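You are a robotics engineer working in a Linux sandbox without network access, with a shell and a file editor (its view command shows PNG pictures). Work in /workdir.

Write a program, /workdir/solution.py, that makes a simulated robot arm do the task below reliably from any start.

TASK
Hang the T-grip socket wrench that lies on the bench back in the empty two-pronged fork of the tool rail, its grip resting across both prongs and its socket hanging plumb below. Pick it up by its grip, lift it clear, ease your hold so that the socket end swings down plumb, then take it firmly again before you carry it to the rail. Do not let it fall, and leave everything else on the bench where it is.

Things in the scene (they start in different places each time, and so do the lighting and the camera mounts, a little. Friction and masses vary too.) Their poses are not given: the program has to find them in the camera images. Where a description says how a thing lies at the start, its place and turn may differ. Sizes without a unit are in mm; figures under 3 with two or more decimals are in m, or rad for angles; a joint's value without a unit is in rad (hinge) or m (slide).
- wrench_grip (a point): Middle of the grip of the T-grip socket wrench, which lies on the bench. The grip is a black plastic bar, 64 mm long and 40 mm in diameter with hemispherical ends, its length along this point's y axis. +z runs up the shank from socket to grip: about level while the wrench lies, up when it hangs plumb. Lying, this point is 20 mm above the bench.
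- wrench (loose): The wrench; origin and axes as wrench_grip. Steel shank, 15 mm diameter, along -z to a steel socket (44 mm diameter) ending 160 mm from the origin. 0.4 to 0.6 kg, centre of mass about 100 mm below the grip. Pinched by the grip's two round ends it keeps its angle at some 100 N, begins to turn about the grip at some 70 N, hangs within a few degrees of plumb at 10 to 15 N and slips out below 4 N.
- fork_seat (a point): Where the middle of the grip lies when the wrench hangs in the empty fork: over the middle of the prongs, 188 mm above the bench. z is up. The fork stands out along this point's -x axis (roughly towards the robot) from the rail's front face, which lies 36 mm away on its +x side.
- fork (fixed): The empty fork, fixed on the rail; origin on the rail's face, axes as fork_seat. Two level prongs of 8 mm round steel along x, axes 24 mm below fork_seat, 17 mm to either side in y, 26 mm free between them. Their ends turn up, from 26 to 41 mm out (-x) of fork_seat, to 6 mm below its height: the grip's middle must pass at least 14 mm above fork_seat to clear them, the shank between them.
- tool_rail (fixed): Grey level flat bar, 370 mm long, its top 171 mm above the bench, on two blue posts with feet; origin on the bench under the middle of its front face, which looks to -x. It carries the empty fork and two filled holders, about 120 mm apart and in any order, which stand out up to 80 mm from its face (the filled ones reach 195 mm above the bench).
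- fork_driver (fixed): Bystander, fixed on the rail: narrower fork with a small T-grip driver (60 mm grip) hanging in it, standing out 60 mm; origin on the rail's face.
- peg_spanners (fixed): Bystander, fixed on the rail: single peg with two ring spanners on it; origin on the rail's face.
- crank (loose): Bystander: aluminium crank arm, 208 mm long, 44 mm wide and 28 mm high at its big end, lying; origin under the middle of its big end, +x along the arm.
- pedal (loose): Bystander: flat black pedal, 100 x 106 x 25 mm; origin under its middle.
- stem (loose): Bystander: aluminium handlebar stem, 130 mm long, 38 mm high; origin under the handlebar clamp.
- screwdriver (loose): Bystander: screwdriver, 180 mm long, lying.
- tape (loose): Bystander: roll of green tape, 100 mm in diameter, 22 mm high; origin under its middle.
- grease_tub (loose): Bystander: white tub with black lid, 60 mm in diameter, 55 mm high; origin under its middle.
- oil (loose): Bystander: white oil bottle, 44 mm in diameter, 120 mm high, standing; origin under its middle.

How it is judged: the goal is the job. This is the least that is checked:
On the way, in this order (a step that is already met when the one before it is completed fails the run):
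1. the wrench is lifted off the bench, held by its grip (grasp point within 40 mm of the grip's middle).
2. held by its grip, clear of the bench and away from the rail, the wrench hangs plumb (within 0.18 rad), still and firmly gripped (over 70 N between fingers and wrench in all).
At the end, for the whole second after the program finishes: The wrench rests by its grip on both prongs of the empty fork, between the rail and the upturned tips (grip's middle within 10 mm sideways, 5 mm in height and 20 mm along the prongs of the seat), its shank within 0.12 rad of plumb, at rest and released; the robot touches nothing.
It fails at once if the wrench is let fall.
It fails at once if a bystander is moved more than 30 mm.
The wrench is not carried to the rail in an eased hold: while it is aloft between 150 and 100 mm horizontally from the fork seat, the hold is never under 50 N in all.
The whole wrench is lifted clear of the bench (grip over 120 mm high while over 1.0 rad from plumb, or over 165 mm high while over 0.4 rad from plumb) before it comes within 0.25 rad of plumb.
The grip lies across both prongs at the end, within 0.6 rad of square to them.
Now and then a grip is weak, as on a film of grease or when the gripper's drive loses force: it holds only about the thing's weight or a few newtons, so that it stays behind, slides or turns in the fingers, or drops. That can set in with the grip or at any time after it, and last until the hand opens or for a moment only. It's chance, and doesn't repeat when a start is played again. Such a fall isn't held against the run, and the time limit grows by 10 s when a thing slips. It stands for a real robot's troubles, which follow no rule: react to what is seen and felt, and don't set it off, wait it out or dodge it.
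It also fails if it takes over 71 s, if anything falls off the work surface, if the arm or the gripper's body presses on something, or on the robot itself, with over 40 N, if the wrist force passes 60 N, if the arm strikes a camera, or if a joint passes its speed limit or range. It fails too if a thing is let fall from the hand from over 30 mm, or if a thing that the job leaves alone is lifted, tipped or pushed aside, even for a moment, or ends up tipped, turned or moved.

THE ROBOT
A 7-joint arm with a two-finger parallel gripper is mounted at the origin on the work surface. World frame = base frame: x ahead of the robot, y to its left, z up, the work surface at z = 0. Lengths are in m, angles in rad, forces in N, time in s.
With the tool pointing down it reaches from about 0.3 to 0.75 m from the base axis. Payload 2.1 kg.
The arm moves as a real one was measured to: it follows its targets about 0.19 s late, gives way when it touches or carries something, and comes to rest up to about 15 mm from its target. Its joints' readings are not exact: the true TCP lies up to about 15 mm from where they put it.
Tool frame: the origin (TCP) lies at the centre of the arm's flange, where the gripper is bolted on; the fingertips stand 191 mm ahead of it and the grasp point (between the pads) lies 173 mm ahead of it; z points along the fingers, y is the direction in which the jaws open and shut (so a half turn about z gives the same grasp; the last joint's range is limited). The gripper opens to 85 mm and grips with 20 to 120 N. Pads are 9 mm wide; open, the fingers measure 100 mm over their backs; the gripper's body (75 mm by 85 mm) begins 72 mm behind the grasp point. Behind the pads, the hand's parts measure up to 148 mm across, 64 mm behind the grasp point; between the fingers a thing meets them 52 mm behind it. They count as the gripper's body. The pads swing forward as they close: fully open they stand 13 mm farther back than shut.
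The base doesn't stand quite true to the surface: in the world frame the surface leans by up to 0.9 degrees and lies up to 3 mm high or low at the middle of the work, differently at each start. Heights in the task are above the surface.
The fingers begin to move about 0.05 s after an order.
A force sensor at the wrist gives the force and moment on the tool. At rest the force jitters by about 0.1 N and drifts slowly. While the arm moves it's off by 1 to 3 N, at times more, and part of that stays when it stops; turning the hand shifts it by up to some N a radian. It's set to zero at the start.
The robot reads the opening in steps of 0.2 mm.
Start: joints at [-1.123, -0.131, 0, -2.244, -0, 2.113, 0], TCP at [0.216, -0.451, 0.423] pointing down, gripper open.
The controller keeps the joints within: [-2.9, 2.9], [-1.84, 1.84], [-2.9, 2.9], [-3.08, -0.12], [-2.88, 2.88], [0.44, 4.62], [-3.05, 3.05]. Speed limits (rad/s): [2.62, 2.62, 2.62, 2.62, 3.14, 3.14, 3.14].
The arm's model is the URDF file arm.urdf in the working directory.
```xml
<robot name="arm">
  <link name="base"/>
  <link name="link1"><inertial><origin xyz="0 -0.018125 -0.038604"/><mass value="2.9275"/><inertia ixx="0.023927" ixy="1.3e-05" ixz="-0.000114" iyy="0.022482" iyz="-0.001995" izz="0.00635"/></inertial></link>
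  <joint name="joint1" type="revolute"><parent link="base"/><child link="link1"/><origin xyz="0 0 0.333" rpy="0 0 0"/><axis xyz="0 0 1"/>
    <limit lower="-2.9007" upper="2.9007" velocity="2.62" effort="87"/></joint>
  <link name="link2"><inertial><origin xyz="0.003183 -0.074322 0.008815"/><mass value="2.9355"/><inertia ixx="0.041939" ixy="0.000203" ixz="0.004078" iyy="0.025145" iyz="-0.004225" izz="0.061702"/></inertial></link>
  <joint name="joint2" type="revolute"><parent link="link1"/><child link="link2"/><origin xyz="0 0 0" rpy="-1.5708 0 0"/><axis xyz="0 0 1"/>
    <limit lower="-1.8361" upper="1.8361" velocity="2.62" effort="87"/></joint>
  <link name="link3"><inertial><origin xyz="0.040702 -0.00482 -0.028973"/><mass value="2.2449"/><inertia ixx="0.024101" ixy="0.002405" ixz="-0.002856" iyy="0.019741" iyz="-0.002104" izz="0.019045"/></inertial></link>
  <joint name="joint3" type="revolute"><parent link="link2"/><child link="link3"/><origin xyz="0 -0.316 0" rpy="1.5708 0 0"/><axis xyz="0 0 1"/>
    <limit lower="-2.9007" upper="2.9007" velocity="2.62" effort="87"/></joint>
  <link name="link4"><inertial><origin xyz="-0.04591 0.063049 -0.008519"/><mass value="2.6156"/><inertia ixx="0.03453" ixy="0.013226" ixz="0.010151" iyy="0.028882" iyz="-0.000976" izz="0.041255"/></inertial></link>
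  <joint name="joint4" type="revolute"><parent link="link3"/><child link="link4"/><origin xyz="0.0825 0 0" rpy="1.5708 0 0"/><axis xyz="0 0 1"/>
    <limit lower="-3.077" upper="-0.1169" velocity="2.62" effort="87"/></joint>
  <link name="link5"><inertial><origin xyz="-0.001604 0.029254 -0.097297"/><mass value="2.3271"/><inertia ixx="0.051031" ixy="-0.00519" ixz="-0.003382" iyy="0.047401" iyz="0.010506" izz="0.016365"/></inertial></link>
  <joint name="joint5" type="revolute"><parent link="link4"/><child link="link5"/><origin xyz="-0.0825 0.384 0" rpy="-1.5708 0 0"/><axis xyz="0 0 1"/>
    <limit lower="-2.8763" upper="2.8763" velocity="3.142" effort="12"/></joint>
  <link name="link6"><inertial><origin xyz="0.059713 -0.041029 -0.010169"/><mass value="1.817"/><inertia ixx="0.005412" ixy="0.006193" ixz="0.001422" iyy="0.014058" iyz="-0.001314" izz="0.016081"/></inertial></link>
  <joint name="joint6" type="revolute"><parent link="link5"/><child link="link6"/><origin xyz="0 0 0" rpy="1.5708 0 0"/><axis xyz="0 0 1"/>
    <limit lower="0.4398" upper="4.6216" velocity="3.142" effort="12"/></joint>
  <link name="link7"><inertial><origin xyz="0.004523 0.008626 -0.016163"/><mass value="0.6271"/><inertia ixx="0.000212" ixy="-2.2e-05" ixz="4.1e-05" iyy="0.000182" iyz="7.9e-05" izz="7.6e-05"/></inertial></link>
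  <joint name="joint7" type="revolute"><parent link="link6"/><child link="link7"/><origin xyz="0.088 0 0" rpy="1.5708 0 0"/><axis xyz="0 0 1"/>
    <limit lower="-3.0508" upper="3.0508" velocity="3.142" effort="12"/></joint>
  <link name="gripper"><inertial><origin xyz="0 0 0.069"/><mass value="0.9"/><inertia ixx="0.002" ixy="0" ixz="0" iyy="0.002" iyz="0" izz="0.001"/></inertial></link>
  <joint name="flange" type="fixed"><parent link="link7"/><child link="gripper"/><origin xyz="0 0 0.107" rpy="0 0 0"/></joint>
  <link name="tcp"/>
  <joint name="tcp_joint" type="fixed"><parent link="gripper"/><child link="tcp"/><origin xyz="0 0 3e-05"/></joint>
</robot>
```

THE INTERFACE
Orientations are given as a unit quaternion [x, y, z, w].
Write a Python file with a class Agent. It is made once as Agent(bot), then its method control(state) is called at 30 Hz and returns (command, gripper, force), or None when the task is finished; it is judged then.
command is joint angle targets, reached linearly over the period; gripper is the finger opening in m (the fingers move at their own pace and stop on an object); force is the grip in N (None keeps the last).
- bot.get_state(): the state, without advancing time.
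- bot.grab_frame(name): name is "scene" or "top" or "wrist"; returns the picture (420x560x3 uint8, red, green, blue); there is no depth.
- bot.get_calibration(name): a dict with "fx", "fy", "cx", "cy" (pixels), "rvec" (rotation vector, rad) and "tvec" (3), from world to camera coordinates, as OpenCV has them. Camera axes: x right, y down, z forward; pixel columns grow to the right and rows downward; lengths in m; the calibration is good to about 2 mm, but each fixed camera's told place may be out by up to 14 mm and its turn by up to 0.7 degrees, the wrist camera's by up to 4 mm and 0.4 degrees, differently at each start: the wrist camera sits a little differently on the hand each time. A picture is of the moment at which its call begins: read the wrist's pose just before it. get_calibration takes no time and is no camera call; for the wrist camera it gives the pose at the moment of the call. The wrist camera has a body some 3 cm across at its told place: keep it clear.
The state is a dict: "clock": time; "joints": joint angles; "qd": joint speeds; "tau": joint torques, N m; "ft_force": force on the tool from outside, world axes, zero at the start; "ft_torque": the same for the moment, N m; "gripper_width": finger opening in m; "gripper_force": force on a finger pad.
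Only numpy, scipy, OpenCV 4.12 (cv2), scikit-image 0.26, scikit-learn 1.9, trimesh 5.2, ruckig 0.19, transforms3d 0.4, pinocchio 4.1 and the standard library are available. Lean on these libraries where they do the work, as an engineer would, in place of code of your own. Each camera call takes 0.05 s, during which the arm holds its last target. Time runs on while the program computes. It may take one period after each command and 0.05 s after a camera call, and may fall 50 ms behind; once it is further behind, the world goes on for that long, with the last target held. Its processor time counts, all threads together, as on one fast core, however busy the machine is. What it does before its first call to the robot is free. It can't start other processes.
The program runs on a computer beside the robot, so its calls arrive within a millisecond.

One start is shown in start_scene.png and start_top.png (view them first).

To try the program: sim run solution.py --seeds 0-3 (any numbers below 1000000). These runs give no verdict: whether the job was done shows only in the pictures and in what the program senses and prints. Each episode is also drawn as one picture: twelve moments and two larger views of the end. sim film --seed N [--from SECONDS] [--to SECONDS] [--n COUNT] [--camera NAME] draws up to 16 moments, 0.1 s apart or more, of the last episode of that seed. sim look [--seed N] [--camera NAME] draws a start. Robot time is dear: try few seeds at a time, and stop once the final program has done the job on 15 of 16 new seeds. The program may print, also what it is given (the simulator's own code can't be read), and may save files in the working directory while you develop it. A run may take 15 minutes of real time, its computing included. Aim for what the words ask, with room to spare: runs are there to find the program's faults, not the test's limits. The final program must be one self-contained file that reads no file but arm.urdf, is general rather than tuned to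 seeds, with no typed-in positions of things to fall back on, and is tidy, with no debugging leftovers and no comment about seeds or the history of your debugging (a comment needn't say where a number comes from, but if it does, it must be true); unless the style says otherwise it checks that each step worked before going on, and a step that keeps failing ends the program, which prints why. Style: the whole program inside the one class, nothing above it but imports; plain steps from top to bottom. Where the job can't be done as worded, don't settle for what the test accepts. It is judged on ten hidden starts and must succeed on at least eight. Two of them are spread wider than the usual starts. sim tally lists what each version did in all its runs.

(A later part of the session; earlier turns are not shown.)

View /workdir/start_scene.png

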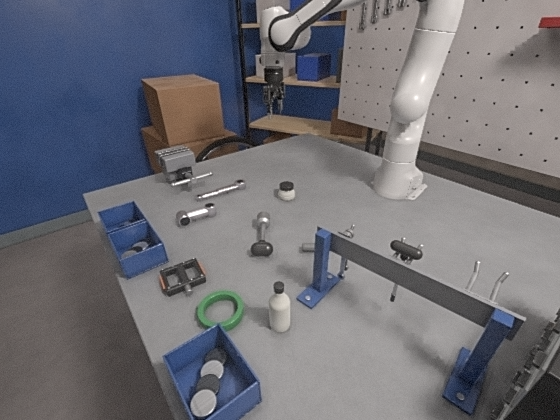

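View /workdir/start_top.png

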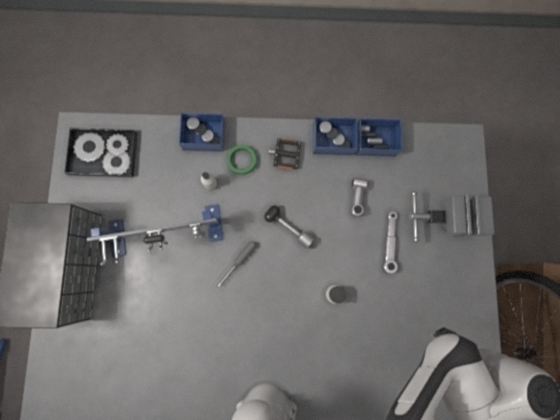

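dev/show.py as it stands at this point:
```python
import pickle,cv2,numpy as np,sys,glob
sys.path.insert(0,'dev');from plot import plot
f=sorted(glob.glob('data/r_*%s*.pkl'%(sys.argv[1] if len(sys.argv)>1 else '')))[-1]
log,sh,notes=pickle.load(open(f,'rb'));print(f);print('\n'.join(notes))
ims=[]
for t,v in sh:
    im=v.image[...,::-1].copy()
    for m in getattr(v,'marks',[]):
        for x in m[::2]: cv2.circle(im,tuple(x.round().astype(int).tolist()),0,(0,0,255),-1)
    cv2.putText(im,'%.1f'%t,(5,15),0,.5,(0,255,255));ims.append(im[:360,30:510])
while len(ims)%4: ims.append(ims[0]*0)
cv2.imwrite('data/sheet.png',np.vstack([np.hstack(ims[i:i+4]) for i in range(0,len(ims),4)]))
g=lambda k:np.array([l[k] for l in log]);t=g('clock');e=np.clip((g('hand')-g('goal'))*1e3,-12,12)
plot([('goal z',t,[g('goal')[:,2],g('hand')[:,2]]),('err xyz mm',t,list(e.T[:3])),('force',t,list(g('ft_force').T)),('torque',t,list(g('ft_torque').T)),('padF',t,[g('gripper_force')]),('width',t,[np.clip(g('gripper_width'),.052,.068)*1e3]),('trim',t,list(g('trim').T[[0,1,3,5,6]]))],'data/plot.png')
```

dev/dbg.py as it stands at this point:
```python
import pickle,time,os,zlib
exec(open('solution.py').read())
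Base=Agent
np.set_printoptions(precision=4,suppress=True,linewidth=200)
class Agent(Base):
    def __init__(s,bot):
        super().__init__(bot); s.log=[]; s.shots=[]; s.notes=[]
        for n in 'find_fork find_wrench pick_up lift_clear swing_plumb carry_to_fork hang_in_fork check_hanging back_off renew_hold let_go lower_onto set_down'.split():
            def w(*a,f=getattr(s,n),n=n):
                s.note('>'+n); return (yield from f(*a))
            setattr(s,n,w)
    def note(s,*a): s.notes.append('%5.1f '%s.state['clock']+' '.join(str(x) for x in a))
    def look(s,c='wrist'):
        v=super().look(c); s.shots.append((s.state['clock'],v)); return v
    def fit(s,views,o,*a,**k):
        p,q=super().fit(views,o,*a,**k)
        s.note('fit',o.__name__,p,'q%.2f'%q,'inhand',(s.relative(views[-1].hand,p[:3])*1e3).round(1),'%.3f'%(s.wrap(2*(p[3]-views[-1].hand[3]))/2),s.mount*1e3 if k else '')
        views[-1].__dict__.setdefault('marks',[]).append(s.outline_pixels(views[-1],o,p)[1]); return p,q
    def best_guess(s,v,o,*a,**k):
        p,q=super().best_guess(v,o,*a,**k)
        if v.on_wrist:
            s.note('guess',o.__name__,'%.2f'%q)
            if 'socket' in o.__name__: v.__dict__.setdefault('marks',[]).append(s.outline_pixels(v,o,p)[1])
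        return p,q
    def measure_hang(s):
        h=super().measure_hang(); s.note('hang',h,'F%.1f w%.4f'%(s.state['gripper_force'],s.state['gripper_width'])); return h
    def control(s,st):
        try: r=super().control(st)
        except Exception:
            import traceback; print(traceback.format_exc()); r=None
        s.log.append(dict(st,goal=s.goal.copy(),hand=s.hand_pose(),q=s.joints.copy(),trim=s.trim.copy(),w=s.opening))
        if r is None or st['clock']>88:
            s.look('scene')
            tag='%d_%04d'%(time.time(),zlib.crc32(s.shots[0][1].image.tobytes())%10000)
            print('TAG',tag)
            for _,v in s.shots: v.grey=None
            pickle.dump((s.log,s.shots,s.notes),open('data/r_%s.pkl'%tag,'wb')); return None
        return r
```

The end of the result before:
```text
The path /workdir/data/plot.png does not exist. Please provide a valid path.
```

View /workdir/pics/film_6_5.png

```bash
cd /workdir; sim film --seed 5 --from 16.5 --to 21.5 --n 12 --camera wrist
```

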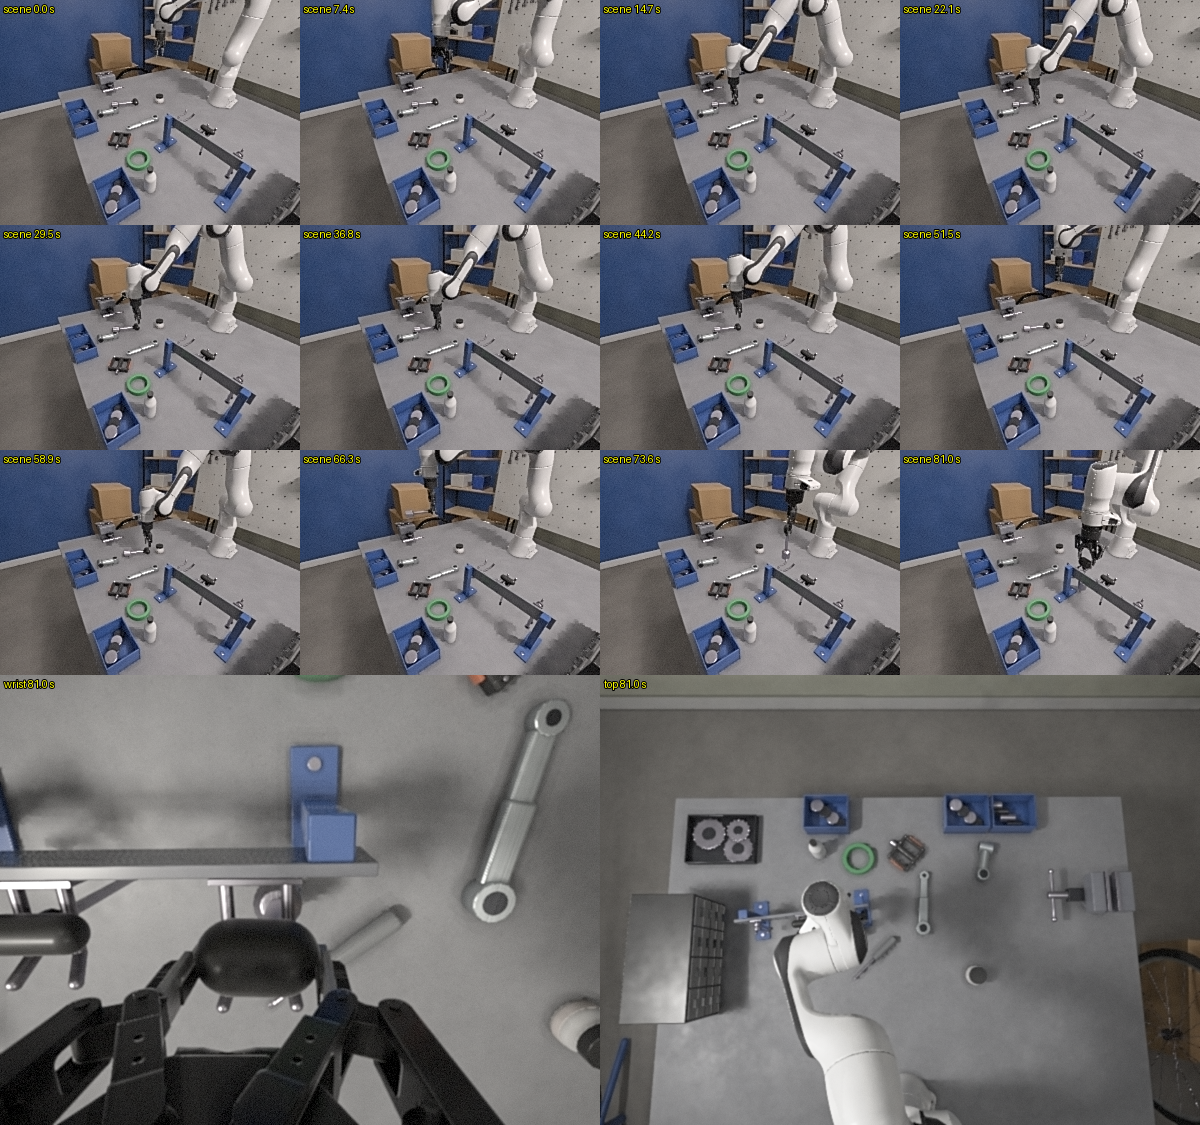

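```text
picture: /workdir/pics/part_0_5.png
```

View /workdir/pics/part_0_5.png

```bash
cd /workdir; sed -i "s/st\['clock'\]>88/st['clock']>(float(open('dev\/limit').read()) if not hasattr(s,'lim') else s.lim)/" dev/dbg.py; sed -i "s/s.log=\[\]; s.shots/s.lim=float(open('dev\/limit').read()); s.log=[]; s.shots/" dev/dbg.py; echo 50 > dev/limit; sim run dev/dbg.py --seeds 5; python dev/show.py
```

View /workdir/data/plot.png

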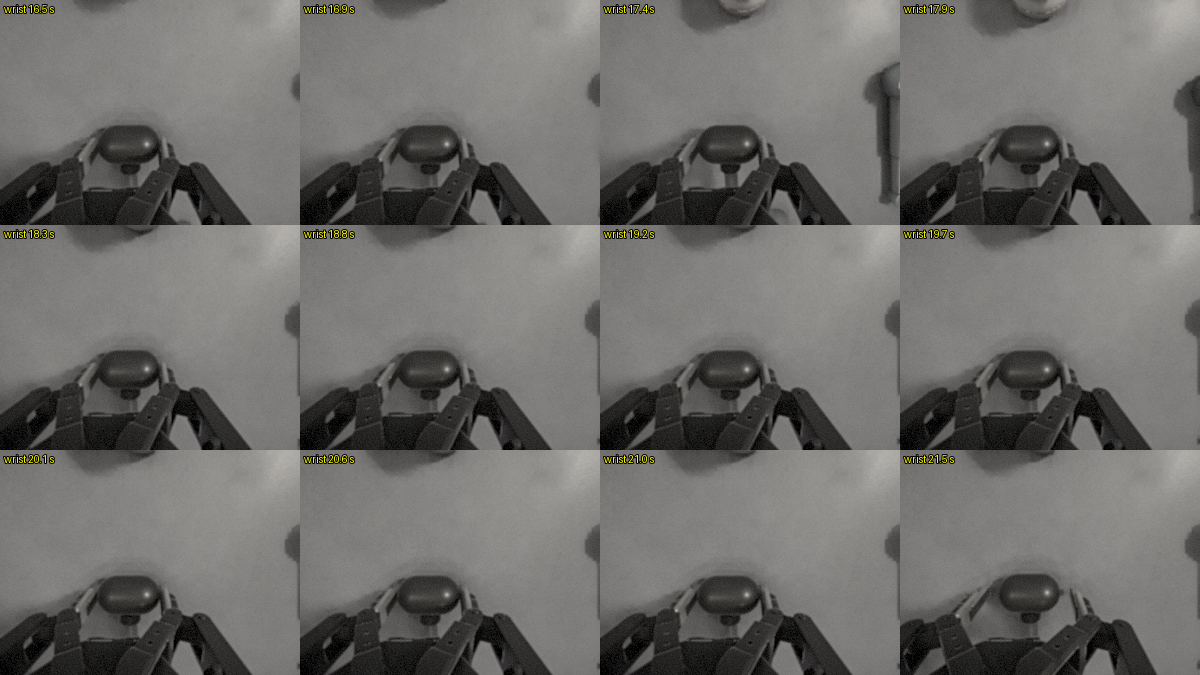

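```text
seed 5: ran (51.36 s, 1.41 s of it while the program computed)
  peaks (forces smoothed over 0.04 s; joint_speed as a share of its limit): {'wrist_N': 9.48, 'joint_speed': 0.6}
  printed:
    Attempt 1 failed at 21.1 s: the wrench turned in the fingers as it was lifted.
    Attempt 2 failed at 38.4 s: the wrench turned in the fingers as it was lifted.
    TAG 1799219103_7999
seed 5 drawn, picture: /workdir/pics/film_7_5.png
1 run
data/r_1799219103_7999.pkl
  0.0 >find_fork
  3.2 guess fork_outline 0.43
  3.2 fit fork_outline [0.5228 0.1473 0.1713 0.0661] q0.71 inhand [ -96.9  128.6 -131.3] -0.033 
  3.2 >find_wrench
  8.3 guess grip_outline 0.65
  8.3 fit grip_outline [ 0.5228 -0.2913  0.0143 -0.2761] q0.98 inhand [ -15.5   10.4 -126.3] 0.002 
 10.9 fit grip_outline [ 0.5222 -0.2918  0.014  -0.2746] q1.00 inhand [  -0.    -0.5 -135. ] 0.029 [0.3657 0.6768]
 10.9 >pick_up
 12.7 fit grip_outline [ 0.5219 -0.2911  0.016  -0.2743] q1.00 inhand [ -1.6   0.6 -45.9] 0.000 
 15.3 fit grip_outline [ 0.5217 -0.2908  0.0174 -0.2671] q0.98 inhand [-0.7  0.5 -0.4] 0.007 
 15.9 >lift_clear
 16.6 >set_down
 16.6 >lower_onto
 17.9 >let_go
 21.1 >back_off
 23.8 >find_wrench
 26.6 guess grip_outline 0.63
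 26.6 fit grip_outline [ 0.5143 -0.2877  0.0139 -0.276 ] q1.00 inhand [  11.6   -4.  -131.2] 0.097 
 28.0 >pick_up
 29.8 fit grip_outline [ 0.5138 -0.2868  0.0159 -0.2698] q1.00 inhand [ -1.8   1.1 -46.5] 0.006 
 32.5 fit grip_outline [ 0.5135 -0.2866  0.0174 -0.2618] q0.98 inhand [-0.5  0.   0.1] 0.012 
 33.1 >lift_clear
 33.8 >set_down
 33.8 >lower_onto
 35.2 >let_go
 38.4 >back_off
 41.1 >find_wrench
 43.9 guess grip_outline 0.64
 43.9 fit grip_outline [ 0.5079 -0.284   0.0145 -0.2678] q1.00 inhand [  11.4   -3.7 -131.9] 0.054 
 45.1 >pick_up
 46.8 fit grip_outline [ 0.5075 -0.2833  0.0159 -0.2748] q1.00 inhand [ -2.    1.1 -47.2] -0.008 
 49.6 fit grip_outline [ 0.5074 -0.283   0.0172 -0.2635] q0.95 inhand [-1.  -0.3 -0.2] 0.012
```

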